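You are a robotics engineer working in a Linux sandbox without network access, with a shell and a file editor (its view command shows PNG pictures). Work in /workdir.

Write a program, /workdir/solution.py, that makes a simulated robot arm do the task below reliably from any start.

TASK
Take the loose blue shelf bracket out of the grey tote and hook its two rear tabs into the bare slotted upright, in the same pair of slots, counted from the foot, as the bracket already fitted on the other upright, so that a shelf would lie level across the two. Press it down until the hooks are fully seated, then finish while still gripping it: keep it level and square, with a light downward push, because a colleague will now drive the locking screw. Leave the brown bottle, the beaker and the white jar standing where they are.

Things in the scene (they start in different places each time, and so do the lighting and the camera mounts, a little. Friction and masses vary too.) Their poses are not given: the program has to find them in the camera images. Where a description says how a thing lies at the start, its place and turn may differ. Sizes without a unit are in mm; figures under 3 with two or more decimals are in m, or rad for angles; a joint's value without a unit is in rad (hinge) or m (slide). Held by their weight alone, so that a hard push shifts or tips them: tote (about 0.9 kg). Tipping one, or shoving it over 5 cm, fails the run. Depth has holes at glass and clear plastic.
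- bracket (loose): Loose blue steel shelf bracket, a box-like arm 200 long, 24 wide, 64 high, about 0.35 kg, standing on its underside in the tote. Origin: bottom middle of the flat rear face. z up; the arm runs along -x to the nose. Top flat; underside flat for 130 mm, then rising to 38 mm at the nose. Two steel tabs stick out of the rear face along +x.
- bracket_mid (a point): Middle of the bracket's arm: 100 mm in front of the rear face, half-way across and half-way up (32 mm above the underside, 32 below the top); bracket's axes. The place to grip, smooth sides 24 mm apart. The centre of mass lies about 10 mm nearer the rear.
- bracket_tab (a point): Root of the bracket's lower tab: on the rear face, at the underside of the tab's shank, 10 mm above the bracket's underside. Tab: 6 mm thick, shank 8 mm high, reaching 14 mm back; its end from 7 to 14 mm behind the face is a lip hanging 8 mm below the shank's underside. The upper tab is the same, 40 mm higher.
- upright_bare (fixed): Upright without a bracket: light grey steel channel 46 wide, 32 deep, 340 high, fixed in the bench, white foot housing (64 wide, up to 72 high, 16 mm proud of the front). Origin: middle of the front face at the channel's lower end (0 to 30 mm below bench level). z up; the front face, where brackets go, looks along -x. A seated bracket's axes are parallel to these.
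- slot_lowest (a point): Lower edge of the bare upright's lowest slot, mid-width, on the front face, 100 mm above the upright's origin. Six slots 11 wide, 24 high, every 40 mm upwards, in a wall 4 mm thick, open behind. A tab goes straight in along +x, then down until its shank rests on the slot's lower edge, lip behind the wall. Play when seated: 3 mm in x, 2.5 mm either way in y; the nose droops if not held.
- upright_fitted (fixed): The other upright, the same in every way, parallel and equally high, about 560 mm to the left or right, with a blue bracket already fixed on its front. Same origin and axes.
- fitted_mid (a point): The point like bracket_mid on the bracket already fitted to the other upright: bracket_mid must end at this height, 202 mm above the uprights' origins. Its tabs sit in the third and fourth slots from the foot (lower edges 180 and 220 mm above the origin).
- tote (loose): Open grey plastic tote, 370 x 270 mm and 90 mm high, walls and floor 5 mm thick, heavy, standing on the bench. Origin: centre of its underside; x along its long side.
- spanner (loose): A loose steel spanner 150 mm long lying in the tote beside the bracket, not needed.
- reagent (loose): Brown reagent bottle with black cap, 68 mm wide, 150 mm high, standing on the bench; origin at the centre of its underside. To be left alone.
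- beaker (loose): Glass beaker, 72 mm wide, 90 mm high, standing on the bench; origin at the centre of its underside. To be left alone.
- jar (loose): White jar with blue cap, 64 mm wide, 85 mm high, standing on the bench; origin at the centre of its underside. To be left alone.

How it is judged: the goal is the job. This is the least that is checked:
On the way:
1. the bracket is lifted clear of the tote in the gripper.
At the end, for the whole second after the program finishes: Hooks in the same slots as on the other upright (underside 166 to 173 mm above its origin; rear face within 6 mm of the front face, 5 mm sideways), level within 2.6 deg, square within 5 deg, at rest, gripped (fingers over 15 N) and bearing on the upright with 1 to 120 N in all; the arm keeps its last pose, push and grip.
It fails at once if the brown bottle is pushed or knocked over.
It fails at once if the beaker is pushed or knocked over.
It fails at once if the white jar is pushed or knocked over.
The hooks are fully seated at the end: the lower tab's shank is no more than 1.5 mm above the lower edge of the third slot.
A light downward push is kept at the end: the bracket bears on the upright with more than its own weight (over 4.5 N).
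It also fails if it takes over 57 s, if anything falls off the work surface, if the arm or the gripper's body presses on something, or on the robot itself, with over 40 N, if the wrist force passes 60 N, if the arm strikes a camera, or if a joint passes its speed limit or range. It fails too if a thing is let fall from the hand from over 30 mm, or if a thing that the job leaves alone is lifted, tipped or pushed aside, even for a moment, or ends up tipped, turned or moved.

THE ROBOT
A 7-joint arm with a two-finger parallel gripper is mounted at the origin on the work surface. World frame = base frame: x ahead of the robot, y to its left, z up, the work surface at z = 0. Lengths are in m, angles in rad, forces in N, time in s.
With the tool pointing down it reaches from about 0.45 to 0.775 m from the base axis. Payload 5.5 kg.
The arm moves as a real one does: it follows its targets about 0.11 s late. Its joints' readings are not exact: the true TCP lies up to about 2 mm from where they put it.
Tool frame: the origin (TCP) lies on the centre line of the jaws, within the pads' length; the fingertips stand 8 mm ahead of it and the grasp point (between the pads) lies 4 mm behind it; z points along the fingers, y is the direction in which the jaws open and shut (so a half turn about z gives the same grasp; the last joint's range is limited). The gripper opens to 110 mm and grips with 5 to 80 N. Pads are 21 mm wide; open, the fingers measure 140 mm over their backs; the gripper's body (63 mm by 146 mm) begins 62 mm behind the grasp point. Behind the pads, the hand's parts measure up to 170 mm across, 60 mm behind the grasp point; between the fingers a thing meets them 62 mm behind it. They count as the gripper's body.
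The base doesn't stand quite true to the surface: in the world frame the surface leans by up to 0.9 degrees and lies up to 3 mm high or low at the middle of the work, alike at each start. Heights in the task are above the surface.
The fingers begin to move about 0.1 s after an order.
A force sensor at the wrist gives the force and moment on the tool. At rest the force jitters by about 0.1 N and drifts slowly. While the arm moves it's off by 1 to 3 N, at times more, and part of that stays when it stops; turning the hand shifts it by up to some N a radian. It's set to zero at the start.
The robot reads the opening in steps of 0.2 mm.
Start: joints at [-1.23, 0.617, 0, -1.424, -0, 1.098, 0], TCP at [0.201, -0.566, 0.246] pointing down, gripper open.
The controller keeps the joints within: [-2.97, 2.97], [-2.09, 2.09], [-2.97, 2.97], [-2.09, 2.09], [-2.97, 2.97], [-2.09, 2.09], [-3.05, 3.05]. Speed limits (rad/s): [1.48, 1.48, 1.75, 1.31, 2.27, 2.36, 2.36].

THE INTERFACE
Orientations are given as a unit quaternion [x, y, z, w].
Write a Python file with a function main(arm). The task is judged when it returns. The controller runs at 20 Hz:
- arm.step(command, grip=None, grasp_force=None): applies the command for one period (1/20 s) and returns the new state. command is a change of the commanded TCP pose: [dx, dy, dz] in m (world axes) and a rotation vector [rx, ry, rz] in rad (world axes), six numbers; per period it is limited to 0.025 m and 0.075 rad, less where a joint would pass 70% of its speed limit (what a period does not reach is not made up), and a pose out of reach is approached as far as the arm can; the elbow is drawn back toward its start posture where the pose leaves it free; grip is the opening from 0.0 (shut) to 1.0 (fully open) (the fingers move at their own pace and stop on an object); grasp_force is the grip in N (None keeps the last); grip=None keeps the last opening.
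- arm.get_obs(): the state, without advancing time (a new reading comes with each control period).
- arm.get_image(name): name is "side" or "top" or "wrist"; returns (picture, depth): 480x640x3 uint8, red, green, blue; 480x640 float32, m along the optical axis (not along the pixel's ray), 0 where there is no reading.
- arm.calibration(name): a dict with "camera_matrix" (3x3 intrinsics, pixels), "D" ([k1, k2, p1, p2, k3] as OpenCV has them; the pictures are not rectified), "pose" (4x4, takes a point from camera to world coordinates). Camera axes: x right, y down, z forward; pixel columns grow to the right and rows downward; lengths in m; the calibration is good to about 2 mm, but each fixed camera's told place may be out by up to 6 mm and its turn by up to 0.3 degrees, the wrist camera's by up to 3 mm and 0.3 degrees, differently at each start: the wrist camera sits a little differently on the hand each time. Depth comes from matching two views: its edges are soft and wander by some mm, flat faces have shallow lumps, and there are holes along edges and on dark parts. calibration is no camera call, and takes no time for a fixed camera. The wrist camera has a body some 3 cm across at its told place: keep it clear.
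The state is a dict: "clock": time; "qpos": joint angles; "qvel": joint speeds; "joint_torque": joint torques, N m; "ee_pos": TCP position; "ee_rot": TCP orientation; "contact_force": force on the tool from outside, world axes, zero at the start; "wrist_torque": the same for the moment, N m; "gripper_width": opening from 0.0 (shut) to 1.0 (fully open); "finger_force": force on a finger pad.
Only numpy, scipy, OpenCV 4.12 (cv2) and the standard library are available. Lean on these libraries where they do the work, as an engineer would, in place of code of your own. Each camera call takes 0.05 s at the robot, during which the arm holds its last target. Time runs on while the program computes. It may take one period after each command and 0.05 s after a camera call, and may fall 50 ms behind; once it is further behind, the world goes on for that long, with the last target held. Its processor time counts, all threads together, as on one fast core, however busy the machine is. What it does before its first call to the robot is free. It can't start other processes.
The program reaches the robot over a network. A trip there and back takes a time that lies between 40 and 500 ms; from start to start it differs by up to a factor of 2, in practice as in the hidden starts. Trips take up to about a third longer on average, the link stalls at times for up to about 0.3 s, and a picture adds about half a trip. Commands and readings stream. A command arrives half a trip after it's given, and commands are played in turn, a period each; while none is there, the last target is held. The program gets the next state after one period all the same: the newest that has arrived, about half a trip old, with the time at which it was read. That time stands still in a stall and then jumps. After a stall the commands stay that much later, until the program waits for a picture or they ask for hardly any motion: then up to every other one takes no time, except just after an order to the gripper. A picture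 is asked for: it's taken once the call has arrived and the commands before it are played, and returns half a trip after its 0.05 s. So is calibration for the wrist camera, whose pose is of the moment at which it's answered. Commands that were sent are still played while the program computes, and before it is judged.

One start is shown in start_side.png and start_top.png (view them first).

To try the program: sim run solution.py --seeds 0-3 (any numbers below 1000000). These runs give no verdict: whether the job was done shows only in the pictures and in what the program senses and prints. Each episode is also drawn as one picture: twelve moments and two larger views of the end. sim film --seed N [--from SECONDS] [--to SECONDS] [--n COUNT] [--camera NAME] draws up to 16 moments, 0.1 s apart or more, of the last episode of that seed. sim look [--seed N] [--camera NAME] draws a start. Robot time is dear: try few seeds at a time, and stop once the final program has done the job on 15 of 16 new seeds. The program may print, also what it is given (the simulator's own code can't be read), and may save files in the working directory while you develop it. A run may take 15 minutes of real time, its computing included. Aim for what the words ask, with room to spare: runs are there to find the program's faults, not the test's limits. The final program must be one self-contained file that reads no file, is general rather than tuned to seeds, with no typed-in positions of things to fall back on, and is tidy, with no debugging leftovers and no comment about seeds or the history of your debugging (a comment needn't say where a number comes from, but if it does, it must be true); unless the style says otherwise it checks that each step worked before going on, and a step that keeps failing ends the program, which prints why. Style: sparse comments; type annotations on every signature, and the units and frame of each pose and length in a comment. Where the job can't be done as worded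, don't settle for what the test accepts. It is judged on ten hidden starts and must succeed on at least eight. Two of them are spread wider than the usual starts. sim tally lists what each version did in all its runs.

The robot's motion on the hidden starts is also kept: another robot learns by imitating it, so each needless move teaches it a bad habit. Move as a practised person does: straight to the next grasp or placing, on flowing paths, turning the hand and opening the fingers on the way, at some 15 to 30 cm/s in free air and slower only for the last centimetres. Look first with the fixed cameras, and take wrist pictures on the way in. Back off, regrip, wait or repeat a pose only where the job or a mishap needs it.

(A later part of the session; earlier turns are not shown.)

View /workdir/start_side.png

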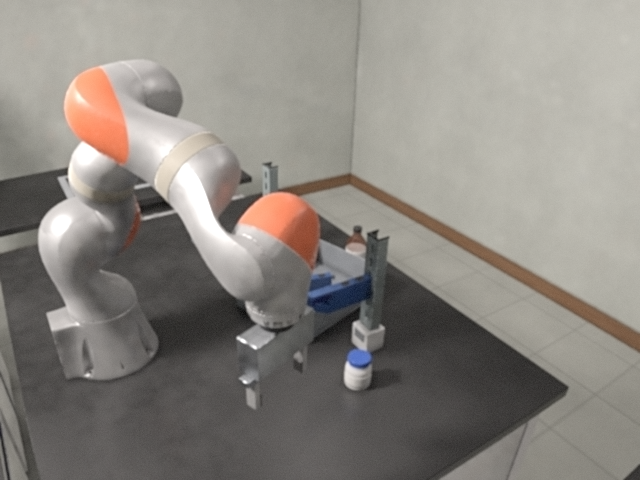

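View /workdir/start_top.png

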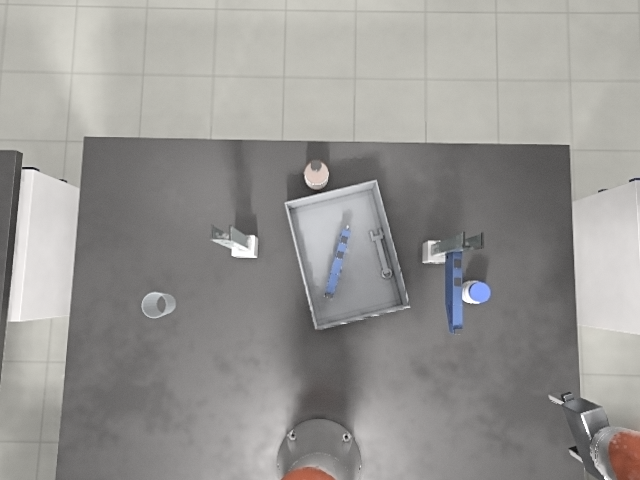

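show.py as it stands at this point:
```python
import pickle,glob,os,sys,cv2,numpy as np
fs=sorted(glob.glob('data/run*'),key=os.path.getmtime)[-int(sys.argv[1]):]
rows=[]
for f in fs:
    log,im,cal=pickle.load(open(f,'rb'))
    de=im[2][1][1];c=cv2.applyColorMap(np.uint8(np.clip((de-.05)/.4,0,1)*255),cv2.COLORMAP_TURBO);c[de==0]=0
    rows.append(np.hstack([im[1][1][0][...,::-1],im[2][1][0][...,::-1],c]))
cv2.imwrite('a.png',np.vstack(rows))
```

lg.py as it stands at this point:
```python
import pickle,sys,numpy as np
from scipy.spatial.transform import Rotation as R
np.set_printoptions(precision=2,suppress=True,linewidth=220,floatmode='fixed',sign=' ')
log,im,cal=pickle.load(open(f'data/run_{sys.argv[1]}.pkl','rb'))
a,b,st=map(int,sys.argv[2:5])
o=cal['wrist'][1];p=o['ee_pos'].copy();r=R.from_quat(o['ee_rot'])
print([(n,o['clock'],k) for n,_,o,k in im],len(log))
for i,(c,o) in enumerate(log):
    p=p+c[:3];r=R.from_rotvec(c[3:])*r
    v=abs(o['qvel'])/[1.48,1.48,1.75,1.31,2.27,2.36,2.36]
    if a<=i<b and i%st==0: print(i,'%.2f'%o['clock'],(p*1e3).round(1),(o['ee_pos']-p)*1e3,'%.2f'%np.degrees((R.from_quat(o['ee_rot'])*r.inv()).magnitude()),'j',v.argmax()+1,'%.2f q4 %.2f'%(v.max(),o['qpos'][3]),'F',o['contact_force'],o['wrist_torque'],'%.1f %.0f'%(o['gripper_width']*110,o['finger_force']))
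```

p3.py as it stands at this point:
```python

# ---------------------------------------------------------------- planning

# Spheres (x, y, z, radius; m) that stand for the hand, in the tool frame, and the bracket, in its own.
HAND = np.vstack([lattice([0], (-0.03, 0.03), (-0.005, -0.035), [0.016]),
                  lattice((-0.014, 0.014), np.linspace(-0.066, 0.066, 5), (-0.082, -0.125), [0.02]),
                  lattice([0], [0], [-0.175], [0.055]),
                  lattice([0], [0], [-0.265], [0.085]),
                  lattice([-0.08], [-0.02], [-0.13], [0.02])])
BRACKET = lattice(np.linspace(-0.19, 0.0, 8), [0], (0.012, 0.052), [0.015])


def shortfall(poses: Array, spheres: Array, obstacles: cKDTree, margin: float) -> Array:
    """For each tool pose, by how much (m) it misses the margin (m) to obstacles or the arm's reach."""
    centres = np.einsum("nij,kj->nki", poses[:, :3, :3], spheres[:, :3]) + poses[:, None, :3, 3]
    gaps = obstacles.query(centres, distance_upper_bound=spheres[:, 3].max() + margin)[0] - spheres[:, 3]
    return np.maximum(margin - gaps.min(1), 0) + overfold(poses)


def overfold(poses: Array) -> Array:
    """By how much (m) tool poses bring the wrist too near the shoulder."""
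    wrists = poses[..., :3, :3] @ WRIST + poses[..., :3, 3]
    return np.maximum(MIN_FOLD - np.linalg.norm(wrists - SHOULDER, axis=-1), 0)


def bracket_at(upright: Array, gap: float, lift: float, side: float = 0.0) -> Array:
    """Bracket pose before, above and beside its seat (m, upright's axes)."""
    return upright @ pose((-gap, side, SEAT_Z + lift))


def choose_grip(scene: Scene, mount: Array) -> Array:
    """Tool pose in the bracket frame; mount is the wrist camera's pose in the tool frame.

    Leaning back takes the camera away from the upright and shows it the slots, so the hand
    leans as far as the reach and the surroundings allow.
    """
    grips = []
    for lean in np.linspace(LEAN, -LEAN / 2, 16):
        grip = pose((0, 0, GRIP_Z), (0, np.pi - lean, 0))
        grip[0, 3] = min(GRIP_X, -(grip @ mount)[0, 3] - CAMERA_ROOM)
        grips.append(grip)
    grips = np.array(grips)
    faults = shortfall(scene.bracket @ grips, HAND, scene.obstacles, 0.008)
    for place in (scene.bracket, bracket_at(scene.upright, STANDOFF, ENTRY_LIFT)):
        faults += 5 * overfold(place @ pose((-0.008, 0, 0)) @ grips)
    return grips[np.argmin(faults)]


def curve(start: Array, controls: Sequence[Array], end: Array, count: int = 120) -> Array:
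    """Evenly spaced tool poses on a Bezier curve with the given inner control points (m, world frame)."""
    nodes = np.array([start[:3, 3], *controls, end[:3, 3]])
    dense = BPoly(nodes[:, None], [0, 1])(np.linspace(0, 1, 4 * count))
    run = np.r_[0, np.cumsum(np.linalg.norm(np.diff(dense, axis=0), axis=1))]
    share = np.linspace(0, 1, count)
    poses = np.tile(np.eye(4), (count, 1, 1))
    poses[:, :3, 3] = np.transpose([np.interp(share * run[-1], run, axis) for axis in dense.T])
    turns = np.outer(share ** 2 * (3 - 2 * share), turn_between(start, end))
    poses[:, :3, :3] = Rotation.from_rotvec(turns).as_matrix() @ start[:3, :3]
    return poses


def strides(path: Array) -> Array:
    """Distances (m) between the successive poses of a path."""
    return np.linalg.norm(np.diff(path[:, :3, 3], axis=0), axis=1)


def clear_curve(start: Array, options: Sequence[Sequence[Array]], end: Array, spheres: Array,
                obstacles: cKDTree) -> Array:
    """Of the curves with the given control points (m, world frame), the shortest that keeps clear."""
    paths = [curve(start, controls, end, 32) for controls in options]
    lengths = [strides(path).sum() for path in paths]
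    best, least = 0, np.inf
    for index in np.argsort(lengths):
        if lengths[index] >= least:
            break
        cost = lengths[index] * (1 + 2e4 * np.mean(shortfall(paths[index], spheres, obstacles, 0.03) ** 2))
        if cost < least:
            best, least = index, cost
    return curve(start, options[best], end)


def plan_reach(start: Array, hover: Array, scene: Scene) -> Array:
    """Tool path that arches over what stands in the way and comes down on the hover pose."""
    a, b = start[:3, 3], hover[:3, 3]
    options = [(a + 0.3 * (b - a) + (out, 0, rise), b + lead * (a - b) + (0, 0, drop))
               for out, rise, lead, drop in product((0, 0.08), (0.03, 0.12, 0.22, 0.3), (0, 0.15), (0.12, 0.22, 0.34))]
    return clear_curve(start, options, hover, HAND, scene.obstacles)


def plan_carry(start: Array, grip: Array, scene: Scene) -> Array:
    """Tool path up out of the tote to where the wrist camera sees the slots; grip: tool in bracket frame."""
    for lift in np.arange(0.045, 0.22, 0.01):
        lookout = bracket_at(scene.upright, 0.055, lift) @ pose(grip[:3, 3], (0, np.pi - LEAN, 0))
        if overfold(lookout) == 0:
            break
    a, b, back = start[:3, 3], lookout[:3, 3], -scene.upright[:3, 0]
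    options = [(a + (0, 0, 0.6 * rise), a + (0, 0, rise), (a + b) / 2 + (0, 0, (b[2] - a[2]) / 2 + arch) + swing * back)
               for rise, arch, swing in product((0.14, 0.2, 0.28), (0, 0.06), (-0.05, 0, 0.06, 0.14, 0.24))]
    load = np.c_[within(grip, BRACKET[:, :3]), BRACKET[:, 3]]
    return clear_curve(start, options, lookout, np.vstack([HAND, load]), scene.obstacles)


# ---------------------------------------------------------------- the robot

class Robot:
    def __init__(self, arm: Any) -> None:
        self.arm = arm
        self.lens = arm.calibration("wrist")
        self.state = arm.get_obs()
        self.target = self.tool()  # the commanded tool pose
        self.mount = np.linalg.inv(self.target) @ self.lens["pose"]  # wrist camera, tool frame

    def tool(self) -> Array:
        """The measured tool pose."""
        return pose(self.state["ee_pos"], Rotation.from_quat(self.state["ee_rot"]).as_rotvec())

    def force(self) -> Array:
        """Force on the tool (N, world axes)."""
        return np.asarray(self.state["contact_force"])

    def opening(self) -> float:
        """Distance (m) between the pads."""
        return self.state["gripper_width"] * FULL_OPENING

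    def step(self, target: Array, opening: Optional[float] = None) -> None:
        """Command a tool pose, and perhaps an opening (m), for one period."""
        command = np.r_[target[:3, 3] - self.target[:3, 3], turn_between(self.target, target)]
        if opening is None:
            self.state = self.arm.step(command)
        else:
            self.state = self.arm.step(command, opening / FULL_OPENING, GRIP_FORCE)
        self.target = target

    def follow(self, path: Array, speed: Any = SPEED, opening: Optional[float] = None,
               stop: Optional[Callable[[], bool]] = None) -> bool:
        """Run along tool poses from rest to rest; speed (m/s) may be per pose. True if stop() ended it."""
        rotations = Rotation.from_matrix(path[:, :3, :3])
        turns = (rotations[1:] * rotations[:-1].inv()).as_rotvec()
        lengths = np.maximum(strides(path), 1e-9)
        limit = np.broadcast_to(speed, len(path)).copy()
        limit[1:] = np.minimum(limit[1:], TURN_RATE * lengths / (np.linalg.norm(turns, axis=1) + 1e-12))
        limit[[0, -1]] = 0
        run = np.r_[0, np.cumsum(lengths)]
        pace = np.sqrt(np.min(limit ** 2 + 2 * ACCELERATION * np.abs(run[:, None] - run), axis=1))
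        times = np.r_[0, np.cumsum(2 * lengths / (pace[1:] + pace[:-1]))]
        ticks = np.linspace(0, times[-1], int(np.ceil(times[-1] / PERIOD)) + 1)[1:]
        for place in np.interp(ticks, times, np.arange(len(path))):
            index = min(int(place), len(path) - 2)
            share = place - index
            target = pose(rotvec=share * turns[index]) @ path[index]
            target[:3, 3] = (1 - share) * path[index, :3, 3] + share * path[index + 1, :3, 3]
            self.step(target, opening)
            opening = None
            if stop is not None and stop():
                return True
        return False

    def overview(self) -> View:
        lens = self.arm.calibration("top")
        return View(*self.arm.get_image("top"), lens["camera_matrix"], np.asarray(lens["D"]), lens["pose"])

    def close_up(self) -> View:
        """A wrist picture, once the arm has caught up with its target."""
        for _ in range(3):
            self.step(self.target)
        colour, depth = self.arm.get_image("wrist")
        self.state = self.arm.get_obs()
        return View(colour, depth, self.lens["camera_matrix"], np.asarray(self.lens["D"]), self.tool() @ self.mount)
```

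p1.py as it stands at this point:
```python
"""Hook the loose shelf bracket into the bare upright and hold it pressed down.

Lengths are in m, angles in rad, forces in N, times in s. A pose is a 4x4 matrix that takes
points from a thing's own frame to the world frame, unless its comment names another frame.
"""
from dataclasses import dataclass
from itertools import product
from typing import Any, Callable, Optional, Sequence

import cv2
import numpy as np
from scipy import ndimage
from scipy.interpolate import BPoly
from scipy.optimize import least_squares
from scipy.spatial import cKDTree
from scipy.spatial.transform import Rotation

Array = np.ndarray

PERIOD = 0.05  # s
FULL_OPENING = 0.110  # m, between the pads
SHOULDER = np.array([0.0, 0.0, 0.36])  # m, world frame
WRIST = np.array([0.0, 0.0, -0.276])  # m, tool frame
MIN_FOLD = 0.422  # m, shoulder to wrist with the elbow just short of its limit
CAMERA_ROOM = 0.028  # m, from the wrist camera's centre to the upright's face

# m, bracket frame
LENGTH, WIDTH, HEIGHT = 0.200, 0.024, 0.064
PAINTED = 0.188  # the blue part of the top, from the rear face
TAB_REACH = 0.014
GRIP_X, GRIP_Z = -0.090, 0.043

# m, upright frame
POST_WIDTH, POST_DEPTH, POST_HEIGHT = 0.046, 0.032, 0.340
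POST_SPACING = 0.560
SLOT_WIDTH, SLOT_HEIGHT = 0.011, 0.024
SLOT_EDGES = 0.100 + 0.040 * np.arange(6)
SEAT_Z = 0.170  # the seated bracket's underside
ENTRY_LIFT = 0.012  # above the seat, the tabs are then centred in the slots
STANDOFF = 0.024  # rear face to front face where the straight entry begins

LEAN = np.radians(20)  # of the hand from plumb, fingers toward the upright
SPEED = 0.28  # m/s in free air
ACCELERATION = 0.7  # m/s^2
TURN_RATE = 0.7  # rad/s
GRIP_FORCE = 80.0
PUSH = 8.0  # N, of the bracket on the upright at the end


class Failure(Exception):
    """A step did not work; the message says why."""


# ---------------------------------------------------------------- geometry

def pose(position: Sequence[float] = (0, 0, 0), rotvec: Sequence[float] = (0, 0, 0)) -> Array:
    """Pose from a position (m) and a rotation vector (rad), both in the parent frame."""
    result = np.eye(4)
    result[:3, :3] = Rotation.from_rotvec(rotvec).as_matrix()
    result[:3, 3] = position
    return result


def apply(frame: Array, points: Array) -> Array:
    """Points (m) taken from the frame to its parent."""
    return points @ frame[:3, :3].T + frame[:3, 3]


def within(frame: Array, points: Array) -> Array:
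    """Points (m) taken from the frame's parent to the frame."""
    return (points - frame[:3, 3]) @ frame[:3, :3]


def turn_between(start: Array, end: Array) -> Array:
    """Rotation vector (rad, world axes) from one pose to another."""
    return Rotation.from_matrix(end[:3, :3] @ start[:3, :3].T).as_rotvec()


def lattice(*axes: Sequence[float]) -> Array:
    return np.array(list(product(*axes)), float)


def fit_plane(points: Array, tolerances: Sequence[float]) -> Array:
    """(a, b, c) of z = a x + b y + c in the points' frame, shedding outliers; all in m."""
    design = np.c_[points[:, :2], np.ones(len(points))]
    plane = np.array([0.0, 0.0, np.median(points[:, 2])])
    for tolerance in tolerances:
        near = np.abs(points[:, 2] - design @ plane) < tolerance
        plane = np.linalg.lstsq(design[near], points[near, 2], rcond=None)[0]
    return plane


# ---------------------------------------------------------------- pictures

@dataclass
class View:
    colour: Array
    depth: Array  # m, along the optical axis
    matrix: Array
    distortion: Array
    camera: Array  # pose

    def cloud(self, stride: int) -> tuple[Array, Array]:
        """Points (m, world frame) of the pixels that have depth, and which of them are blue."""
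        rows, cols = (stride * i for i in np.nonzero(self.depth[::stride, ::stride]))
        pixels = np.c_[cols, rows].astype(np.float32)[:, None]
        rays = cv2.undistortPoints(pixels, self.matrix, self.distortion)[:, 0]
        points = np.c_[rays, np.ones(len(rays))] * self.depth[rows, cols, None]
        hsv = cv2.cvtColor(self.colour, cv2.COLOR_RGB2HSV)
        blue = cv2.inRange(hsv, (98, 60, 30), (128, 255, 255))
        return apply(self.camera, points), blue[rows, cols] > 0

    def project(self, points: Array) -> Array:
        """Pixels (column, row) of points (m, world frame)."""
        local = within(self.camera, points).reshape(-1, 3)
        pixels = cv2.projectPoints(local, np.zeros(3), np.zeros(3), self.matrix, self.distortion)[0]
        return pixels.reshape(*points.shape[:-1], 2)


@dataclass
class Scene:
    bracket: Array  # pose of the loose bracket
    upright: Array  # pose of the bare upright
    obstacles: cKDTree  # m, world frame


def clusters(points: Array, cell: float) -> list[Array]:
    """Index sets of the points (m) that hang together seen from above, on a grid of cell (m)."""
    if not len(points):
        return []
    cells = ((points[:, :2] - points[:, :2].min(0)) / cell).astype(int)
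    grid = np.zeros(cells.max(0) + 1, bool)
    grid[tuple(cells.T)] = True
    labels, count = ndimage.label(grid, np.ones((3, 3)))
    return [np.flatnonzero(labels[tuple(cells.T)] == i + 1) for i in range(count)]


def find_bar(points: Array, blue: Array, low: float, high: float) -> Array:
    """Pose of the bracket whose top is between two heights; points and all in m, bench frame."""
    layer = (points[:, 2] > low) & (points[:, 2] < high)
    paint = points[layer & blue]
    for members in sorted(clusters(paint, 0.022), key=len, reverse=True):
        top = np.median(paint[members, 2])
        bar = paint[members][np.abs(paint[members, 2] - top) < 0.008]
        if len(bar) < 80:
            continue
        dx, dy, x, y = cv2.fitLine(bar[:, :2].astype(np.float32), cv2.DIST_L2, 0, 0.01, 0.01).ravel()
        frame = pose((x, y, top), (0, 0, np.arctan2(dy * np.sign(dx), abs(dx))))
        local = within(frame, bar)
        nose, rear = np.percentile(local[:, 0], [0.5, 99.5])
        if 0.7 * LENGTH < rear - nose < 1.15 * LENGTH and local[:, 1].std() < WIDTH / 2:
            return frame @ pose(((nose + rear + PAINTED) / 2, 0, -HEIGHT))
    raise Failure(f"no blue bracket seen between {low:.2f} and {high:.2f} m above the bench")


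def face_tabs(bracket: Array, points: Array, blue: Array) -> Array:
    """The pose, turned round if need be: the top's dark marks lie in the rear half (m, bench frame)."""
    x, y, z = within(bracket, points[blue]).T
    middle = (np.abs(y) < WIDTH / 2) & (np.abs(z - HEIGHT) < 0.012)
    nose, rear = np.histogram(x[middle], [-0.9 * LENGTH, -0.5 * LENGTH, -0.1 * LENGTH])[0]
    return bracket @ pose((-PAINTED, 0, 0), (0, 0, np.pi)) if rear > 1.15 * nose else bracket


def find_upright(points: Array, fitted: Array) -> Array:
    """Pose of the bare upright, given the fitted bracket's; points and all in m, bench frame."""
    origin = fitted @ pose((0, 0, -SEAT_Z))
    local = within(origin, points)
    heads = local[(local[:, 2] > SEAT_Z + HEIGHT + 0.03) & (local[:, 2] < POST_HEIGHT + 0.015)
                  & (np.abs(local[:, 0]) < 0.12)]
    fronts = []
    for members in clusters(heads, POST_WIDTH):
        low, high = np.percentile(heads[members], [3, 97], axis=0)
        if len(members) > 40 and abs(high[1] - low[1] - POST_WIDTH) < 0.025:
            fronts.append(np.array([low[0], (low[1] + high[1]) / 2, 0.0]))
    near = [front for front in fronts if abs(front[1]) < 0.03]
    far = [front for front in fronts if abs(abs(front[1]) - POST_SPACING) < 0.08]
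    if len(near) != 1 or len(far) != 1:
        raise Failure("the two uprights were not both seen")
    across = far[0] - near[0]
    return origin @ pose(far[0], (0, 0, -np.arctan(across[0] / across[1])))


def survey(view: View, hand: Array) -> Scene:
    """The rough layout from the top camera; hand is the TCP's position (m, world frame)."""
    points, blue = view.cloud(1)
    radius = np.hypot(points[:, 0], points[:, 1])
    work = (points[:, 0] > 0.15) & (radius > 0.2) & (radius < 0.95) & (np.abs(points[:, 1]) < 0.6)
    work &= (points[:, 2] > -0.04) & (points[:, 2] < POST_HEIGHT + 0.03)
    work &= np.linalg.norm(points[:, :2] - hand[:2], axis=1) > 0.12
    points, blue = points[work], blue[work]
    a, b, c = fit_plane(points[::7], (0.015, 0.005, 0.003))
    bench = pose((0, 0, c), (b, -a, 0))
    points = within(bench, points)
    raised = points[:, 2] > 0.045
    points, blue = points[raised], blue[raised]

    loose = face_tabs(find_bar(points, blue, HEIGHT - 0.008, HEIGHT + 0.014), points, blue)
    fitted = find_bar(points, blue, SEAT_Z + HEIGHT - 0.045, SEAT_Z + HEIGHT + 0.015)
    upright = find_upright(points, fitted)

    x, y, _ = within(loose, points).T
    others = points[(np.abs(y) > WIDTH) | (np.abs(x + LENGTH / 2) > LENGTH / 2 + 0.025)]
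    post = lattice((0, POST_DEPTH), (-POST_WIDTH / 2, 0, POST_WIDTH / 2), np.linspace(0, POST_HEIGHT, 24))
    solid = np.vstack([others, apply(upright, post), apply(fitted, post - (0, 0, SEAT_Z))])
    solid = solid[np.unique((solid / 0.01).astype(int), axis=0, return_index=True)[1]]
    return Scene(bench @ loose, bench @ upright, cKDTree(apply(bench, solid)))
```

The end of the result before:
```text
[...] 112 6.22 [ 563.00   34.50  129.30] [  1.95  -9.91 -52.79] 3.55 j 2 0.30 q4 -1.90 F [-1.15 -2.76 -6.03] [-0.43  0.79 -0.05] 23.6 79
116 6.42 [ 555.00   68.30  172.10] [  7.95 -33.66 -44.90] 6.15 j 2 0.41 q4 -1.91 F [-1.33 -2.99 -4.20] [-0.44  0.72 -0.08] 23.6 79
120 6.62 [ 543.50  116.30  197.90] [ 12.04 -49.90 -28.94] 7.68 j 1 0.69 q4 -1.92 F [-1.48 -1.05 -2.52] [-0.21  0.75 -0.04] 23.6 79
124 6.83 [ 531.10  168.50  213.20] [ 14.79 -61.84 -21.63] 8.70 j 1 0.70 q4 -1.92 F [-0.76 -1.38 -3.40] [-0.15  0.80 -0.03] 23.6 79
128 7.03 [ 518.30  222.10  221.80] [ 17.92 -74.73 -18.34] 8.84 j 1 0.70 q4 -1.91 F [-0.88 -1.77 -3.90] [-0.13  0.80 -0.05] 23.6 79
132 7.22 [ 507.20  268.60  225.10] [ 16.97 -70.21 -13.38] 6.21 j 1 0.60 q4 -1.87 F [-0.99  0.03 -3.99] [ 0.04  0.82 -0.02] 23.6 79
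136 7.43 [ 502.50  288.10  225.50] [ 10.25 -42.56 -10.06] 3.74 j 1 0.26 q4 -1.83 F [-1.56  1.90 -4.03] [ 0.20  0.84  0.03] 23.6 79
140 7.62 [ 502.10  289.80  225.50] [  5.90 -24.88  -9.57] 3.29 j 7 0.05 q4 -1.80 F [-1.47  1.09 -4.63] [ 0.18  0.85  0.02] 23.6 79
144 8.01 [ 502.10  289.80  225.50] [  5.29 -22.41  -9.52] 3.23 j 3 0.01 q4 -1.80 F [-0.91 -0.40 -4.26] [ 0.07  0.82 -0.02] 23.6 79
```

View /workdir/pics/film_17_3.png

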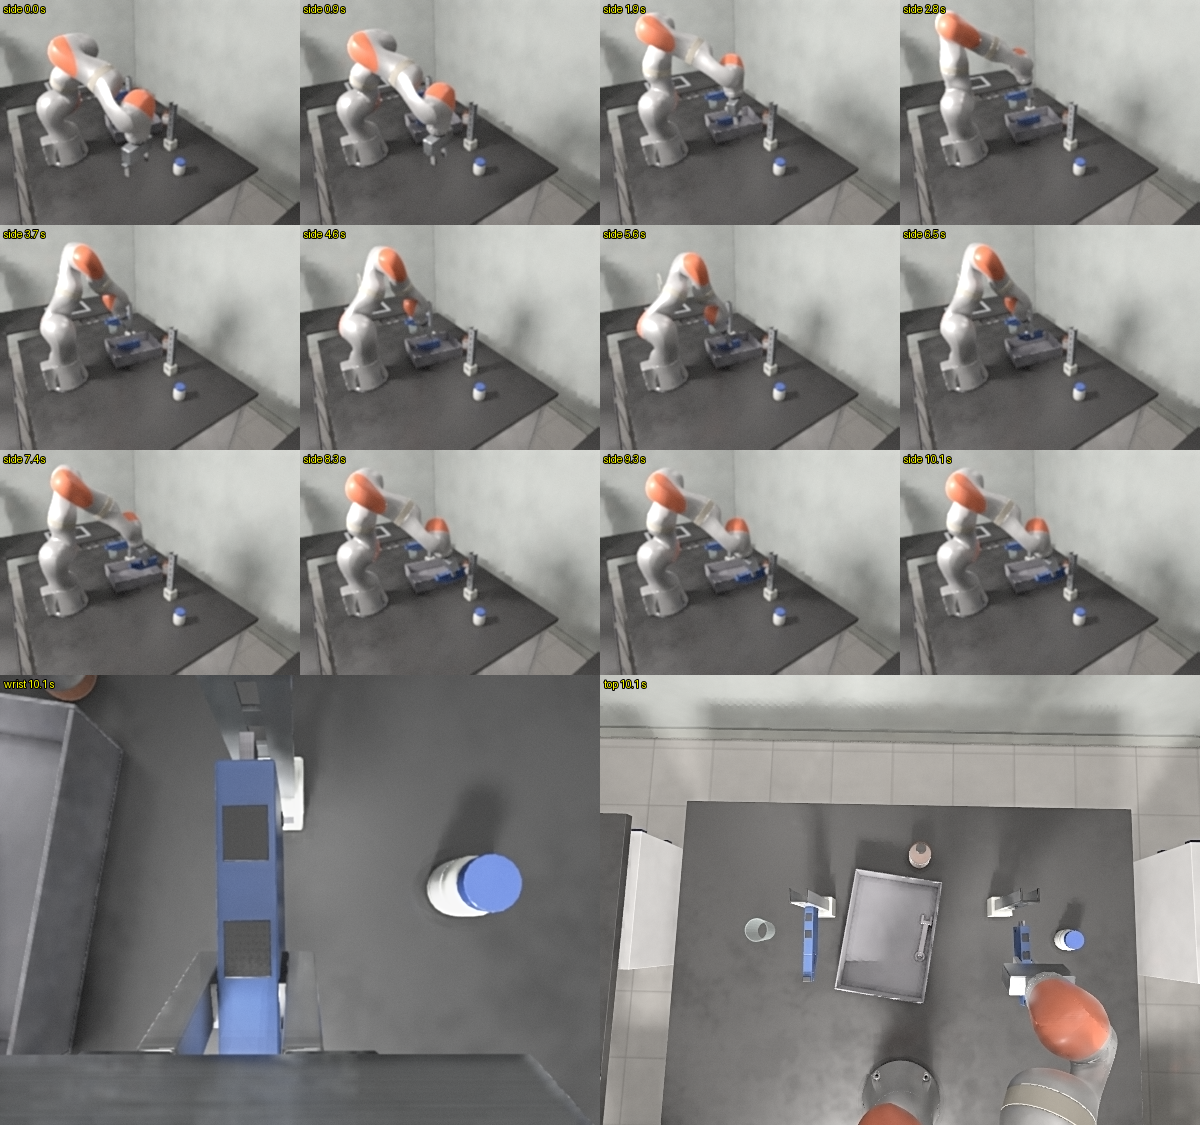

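```bash
cd /workdir; python3 - <<'E'
s=open('p3.py').read()
s=s.replace('''    for lift in np.arange(0.045, 0.22, 0.01):
        lookout = bracket_at(scene.upright, 0.055, lift) @''','''    side = LOOK_LEFT if within(scene.upright, start[:3, 3])[1] > 0 else -LOOK_RIGHT
    for lift in np.arange(LOOK_LIFT, 0.22, 0.01):
        lookout = bracket_at(scene.upright, LOOK_GAP, lift, side) @''')
s=s.replace('''        limit = np.broadcast_to(speed, len(path)).copy()
        limit[1:] = np.minimum(limit[1:], TURN_RATE * lengths / (np.linalg.norm(turns, axis=1) + 1e-12))
''','''        wrist = wrists(path)
        swings = np.abs(np.diff(np.arctan2(wrist[:, 1], wrist[:, 0])))
        needed = np.maximum(np.linalg.norm(turns, axis=1) / TURN_RATE, swings / SWING_RATE)
        limit = np.broadcast_to(speed, len(path)).copy()
        limit[1:] = np.minimum(limit[1:], lengths / (needed + 1e-12))
''')
s=s.replace('''def overfold(''','''def wrists(poses: Array) -> Array:
    """Wrist centres (m, world frame) for tool poses."""
    return poses[..., :3, :3] @ WRIST + poses[..., :3, 3]


def overfold(''').replace('''    wrists = poses[..., :3, :3] @ WRIST + poses[..., :3, 3]
''','').replace("norm(wrists - SH","norm(wrists(poses) - SH")
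s=s.replace('''        self.state = self.arm.get_obs()
        return View(colour, depth, self.lens["camera_matrix"], np.asarray(self.lens["D"]), self.tool() @''','''        self.state = self.arm.get_obs()
        self.target = self.tool()
        return View(colour, depth, self.lens["camera_matrix"], np.asarray(self.lens["D"]), self.target @''')
open('p3.py','w').write(s)
s=open('p1.py').read()
s=s.replace("GRIP_FORCE =","SWING_RATE = 0.6  # rad/s, of the wrist about the base axis\nGRIP_FORCE =")
s=s.replace("\nLEAN =","LOOK_GAP, LOOK_LIFT = 0.050, 0.050  # the bracket's place for the picture of the slots\nLOOK_LEFT, LOOK_RIGHT = 0.045, 0.080  # far enough aside not to hide them from the off-centre camera\n\nLEAN =")
open('p1.py','w').write(s)
E
rm data/run*; cat p1.py p3.py e1.py rec.py > x.py; sim run x.py --seeds 9-12; python3 show.py 4
```

View /workdir/a.png

```text
seed 9: ran (8.78 s, 0.08 s of it while the program computed)
  peaks (forces smoothed over 0.04 s; joint_speed as a share of its limit): {'wrist_N': 5.29, 'joint_speed': 0.7}
  printed:
    (np.float64(-0.004708166587541868), np.float64(-0.005596507258022496), np.float64(0.003567278097460616))
    key 0.47117
seed 10: ran (9.02 s, 0.09 s of it while the program computed)
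  peaks (forces smoothed over 0.04 s; joint_speed as a share of its limit): {'wrist_N': 5.63, 'joint_speed': 0.49}
  printed:
    (np.float64(-0.002975216286257363), np.float64(0.004188823430985199), np.float64(-0.00597288487718086))
    key 0.49756
seed 11: ran (9.51 s, 0.08 s of it while the program computed)
  peaks (forces smoothed over 0.04 s; joint_speed as a share of its limit): {'wrist_N': 5.45, 'joint_speed': 0.45}
  printed:
    (np.float64(0.003254560944338368), np.float64(0.000774092373310953), np.float64(0.004836609178447762))
    key 0.46771
seed 12: ran (9.52 s, 0.08 s of it while the program computed)
  peaks (forces smoothed over 0.04 s; joint_speed as a share of its limit): {'wrist_N': 6.1, 'joint_speed': 0.49}
  printed:
    (np.float64(-0.0004305408805202225), np.float64(-0.0014030267553402018), np.float64(0.0030847321344532608))
    key 0.48050
seed 9 drawn, picture: /workdir/pics/film_21_9.png
seed 10 drawn, picture: /workdir/pics/film_21_10.png
seed 11 drawn, picture: /workdir/pics/film_21_11.png
seed 12 drawn, picture: /workdir/pics/film_21_12.png
4 run
```

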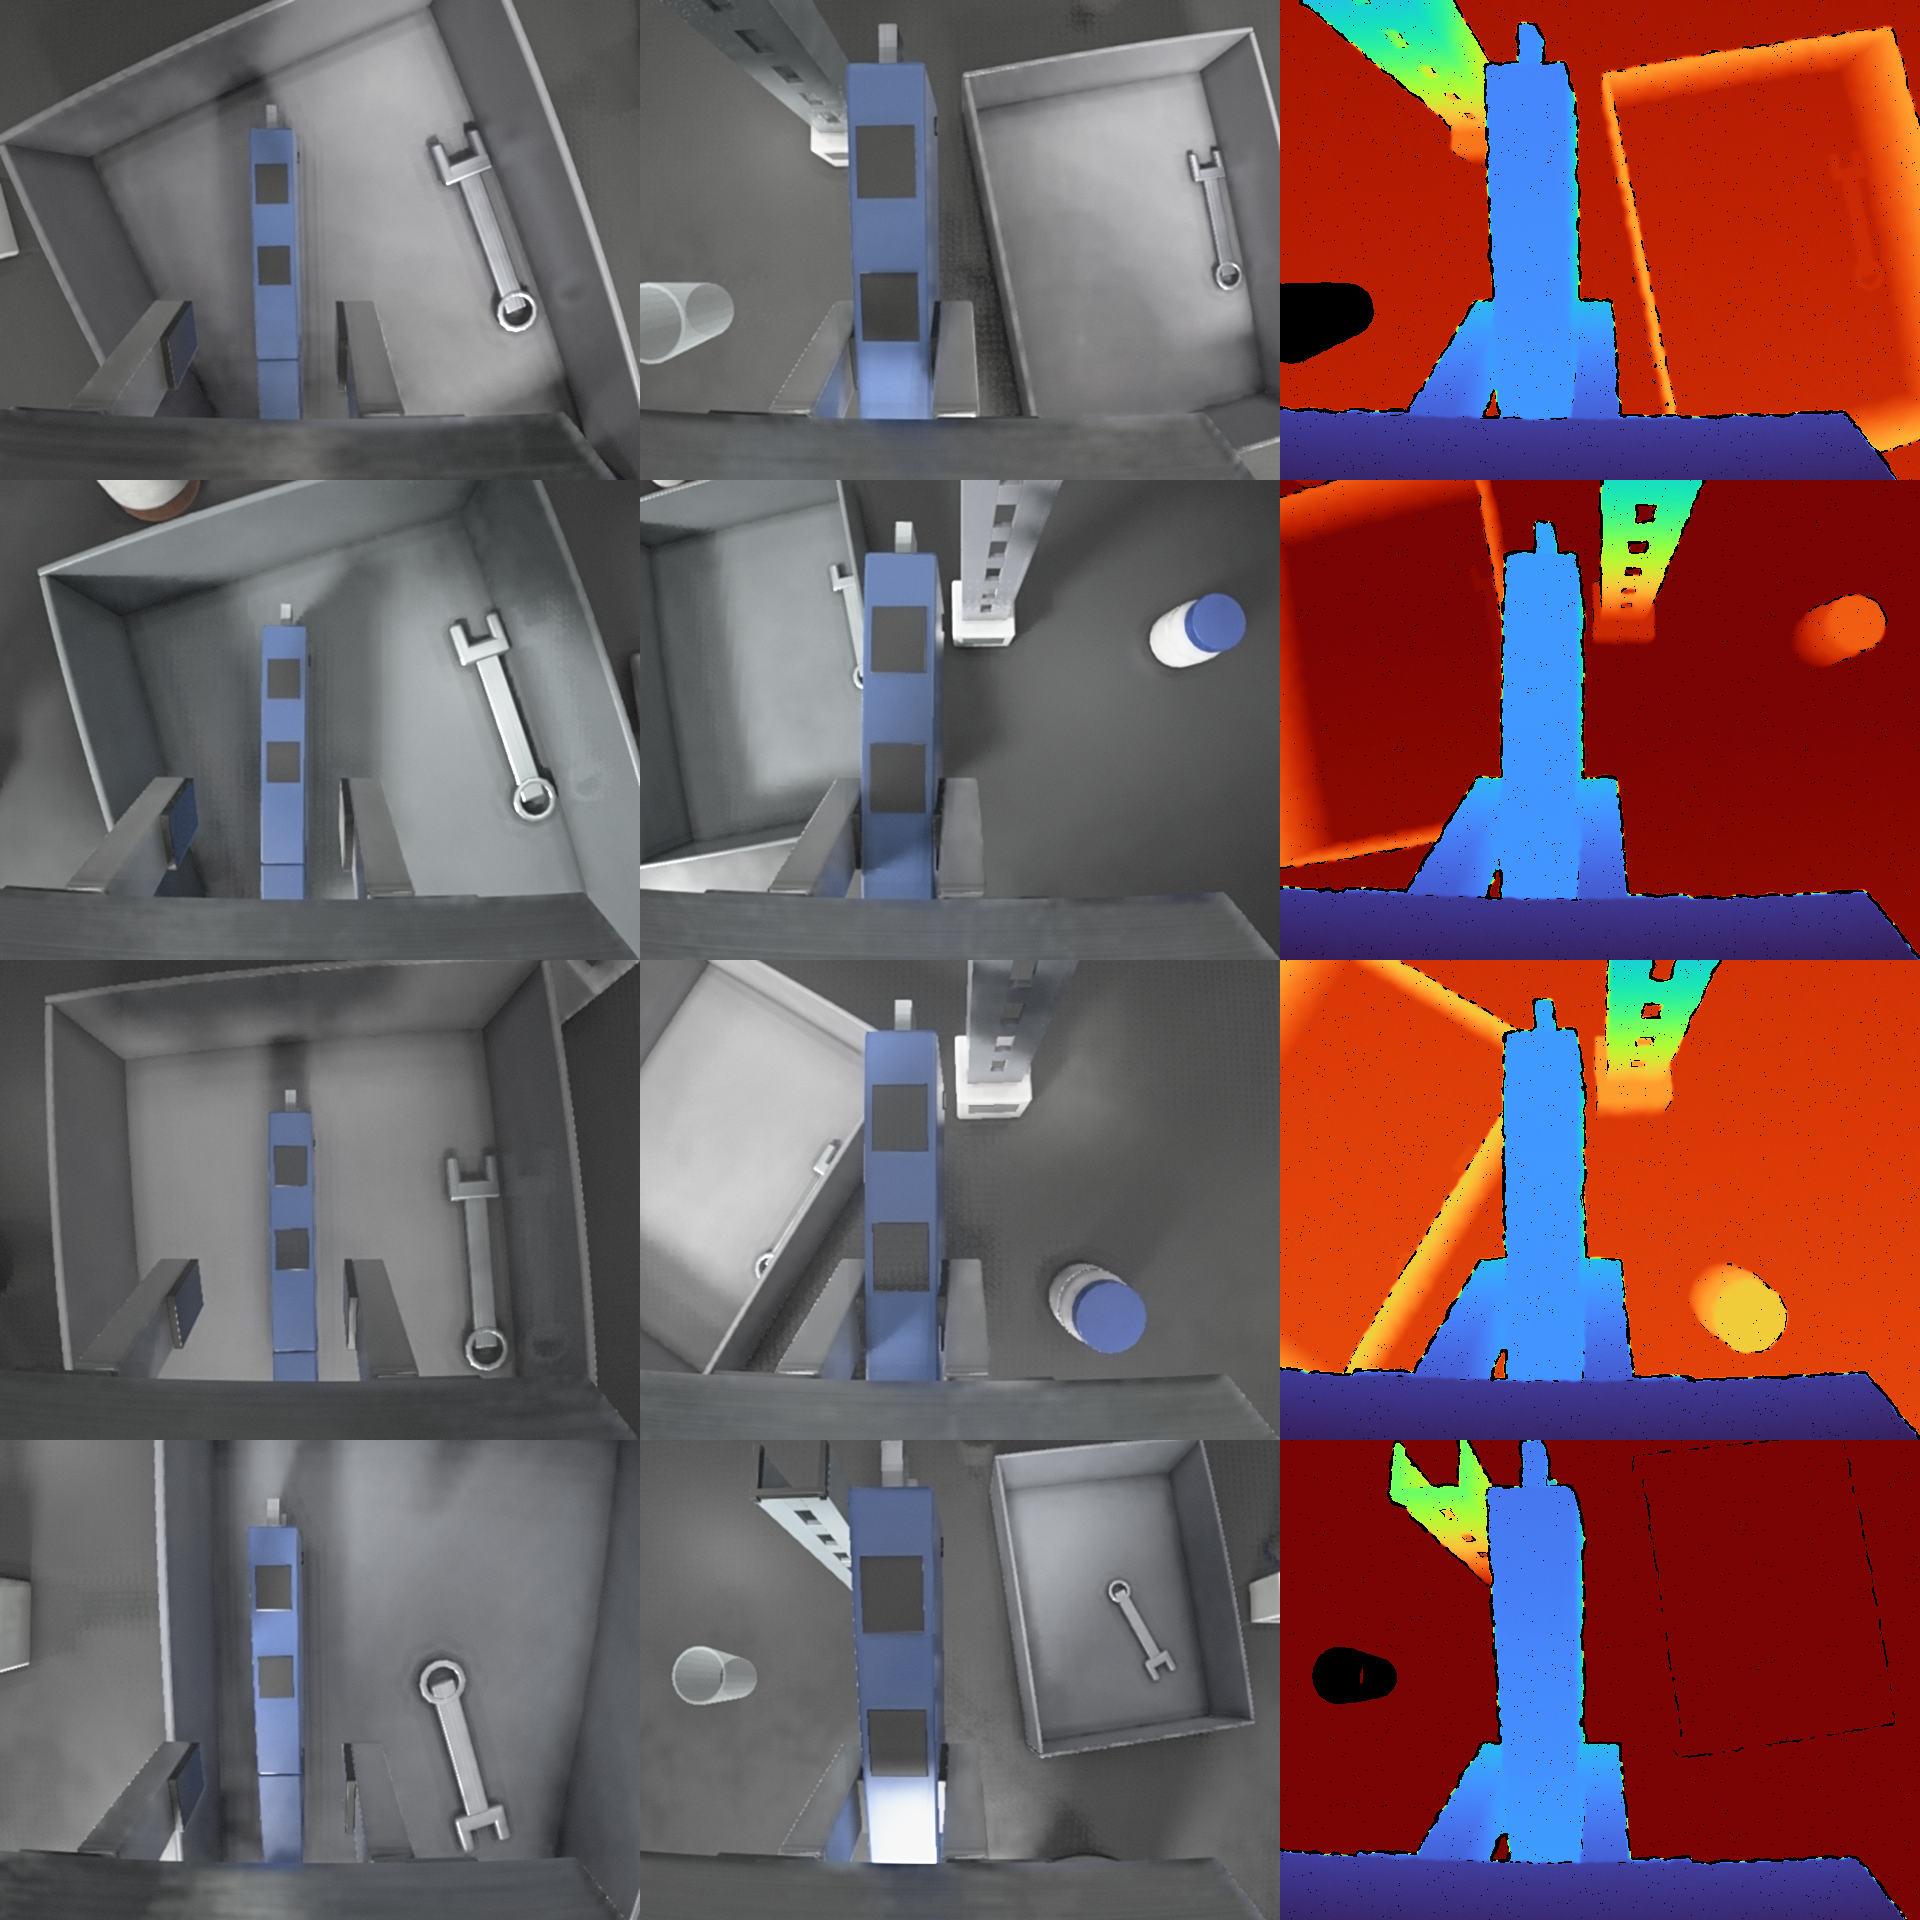

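```bash
cd /workdir; python3 - <<'E'
s=open('p1.py').read()
a=s.index("    def project(");b=s.index("\n\n@dataclass\nclass Scene")
s=s[:a]+'''    def sample(self, points: Array) -> tuple[Array, Array]:
        """For a grid of points (m, world frame): the colour, and how far beyond each the depth lies (m).

        Both are NaN outside the picture, and the second where the depth has a hole.
        """
        local = within(self.camera, points)
        pixels = cv2.projectPoints(local.reshape(-1, 3), np.zeros(3), np.zeros(3), self.matrix, self.distortion)[0]
        pixels = pixels.reshape(*points.shape[:2], 2).astype(np.float32)
        colour = cv2.remap(self.colour.astype(np.float32), pixels, None, cv2.INTER_LINEAR, borderValue=[np.nan] * 3)
        depth = cv2.remap(self.depth, pixels, None, cv2.INTER_NEAREST)
        return colour, np.where(depth > 0, depth - local[..., 2], np.nan)
'''+s[b:]
open('p1.py','w').write(s)
E
cat > t2.py <<'E'
import pickle,glob,os,time
exec(open('p1.py').read()+open('p3.py').read())
np.set_printoptions(precision=2,suppress=True,linewidth=200)
TT=lambda o:pose(o['ee_pos'],Rotation.from_quat(o['ee_rot']).as_rotvec())
tiles=[];bt=[]
for f in sorted(glob.glob('data/run*'),key=os.path.getmtime):
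    log,im,cal=pickle.load(open(f,'rb'));c=cal['top'][0];w,o=cal['wrist'];M=np.linalg.inv(TT(o))@w['pose']
    s=survey(View(*im[0][1],c['camera_matrix'],c['D'],c['pose']),o['ee_pos']);g=choose_grip(s,M)
    V=[View(*i[1],w['camera_matrix'],w['D'],TT(i[2])@M) for i in im[1:]]
    v=V[1];p,b=v.cloud(2)
    pl=fit_plane(p[abs(p[:,2])<.02],(.01,.003,.002));print('bench',np.degrees(pl[:2]),(pl[2]+.6*pl[0])*1e3)
    q=within(s.upright,p);q=q[(abs(q[:,0])<.02)&(abs(q[:,1])<.035)&(q[:,2]>.085)&(q[:,2]<.33)]
    h,e=np.histogram(q[:,0],40,(-.02,.02));x=e[h.argmax()]+.0005;q=q[abs(q[:,0]-x)<.002];x=np.median(q[:,0])
    k=fit_plane(q[:,[1,2,0]],(.002,.001,.0007));print(' face',x*1e3,np.degrees(k[:2]),len(q),q[:,0].std()*1e3)
    Y=np.arange(.045,-.045,-.0004);Z=np.arange(.35,.05,-.0004)
    G=np.stack(np.broadcast_arrays(x,Y[None],Z[:,None]),-1)
    col,be=v.sample(apply(s.upright,G))
    cm=cv2.applyColorMap(np.uint8(np.clip(np.nan_to_num(be)/.03+.5,0,1)*255),cv2.COLORMAP_TURBO);cm[np.isnan(be)]=0
    tiles+=[np.uint8(np.nan_to_num(col))[...,::-1],cm]
    for v,B in((V[0],s.bracket),(V[1],TT(im[2][2])@np.linalg.inv(g))):
        p,b=v.cloud(2);q=within(B,p[b]);q=q[(abs(q[:,2]-HEIGHT)<.015)&(abs(q[:,1])<.03)];k=fit_plane(q,(.004,.002,.001));print(' top',np.degrees(k[:2]),(k[2]-HEIGHT)*1e3)
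        B=B@pose((0,0,k[2]),(0,-k[0],0))
        G=np.stack(np.broadcast_arrays(np.arange(.025,-.1,-.00025)[:,None],np.linspace(.028,-.028,225)[None],0),-1)
        col,be=v.sample(apply(B,G));bt.append(np.uint8(np.nan_to_num(col))[...,::-1])
cv2.imwrite('a.png',np.vstack([np.hstack(tiles),np.hstack(bt)]))
E
python3 t2.py; python3 lg.py 0.47117 96 999 3
```

View /workdir/a.png

```text
bench [ 0.15 -1.1 ] 0.5484223930911003
 face -1.9268692655702353 [-0.77 -0.06] 2255 0.7077359475261394
 top [ 0.09 -0.23] -6.182809266438196
 top [0.08 0.05] 0.3428896694549488
bench [0.61 0.04] 5.920787087589583
 face 4.655449180043273 [-0.54  0.18] 2083 0.6077949383602429
 top [-0.2   0.08] 2.288878983171774
 top [-0.25  0.21] -0.8043627440054019
bench [ 0.84 -0.1 ] 5.268256554780123
 face 0.0862583360025353 [-1.1  -0.39] 1987 0.7062536221157761
 top [-0.04 -0.16] 3.181193254776102
 top [-0.02  0.13] -0.20404203949241084
bench [ 0.37 -0.99] -1.6240285143358453
 face 2.3261692875238964 [-0.21  0.29] 637 0.7041082802972412
 top [ 0.25 -0.06] 4.778562739328473
 top [0.23 0.42] -0.004162340460953096
[('top', 0.2083, 0), ('wrist', 3.4333, 59), ('wrist', 7.1, 129)] 135
96 5.33 [609.00 -87.20  89.60] [  0.05   1.08 -30.58] 1.17 j 2 0.16 q4 -1.73 F [ 0.21 -0.14 -5.54] [ 0.46  0.66 -0.02] 23.6 80
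99 5.48 [606.20 -94.40 128.90] [  2.54   7.55 -45.23] 3.55 j 2 0.31 q4 -1.74 F [-0.22  0.79 -5.22] [ 0.49  0.65  0.01] 23.6 80
102 5.63 [ 599.20 -113.00  164.80] [  7.69  20.41 -44.24] 5.64 j 2 0.38 q4 -1.75 F [ 0.64  1.46 -3.40] [ 0.49  0.61  0.03] 23.6 80
105 5.78 [ 588.70 -140.60  192.50] [ 12.10  31.69 -35.40] 6.86 j 1 0.59 q4 -1.77 F [ 0.56  0.96 -3.07] [ 0.41  0.61  0.03] 23.6 80
108 5.93 [ 576.90 -171.60  212.40] [ 14.37  37.35 -26.56] 7.27 j 1 0.69 q4 -1.78 F [-0.14  0.67 -1.97] [ 0.27  0.66 -0.00] 23.6 80
111 6.08 [ 564.40 -204.70  227.30] [ 16.13  42.28 -21.50] 7.48 j 1 0.70 q4 -1.78 F [ 0.54  0.67 -3.16] [ 0.20  0.69 -0.00] 23.6 80
114 6.23 [ 551.20 -239.40  238.20] [ 17.58  46.14 -17.55] 7.09 j 1 0.68 q4 -1.77 F [ 0.10  0.96 -2.77] [ 0.16  0.71 -0.00] 23.6 80
117 6.38 [ 537.00 -276.70  245.80] [ 18.80  49.22 -13.44] 5.95 j 1 0.60 q4 -1.75 F [-0.30  0.58 -3.98] [ 0.08  0.72  0.00] 23.6 80
120 6.53 [ 525.40 -307.30  249.00] [16.57 43.20 -8.35] 3.63 j 1 0.47 q4 -1.72 F [ 0.18  1.12 -3.50] [-0.02  0.73 -0.01] 23.6 80
123 6.68 [ 519.10 -323.90  249.60] [10.56 27.51 -4.73] 1.73 j 7 0.26 q4 -1.69 F [-1.07 -0.86 -3.59] [-0.14  0.77 -0.06] 23.6 80
126 6.83 [ 517.90 -327.10  249.60] [ 4.32 11.52 -3.62] 1.09 j 7 0.11 q4 -1.67 F [-0.94 -1.34 -3.38] [-0.17  0.80 -0.06] 23.6 80
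129 7.15 [ 517.90 -327.10  249.60] [ 1.84  5.06 -3.44] 0.94 j 3 0.01 q4 -1.66 F [-0.33  0.28 -3.56] [-0.03  0.73 -0.02] 23.6 80
132 7.29 [ 517.90 -327.10  249.60] [ 1.80  5.01 -3.42] 0.94 j 3 0.04 q4 -1.66 F [-0.31  0.38 -3.49] [-0.02  0.74 -0.01] 23.6 80
```

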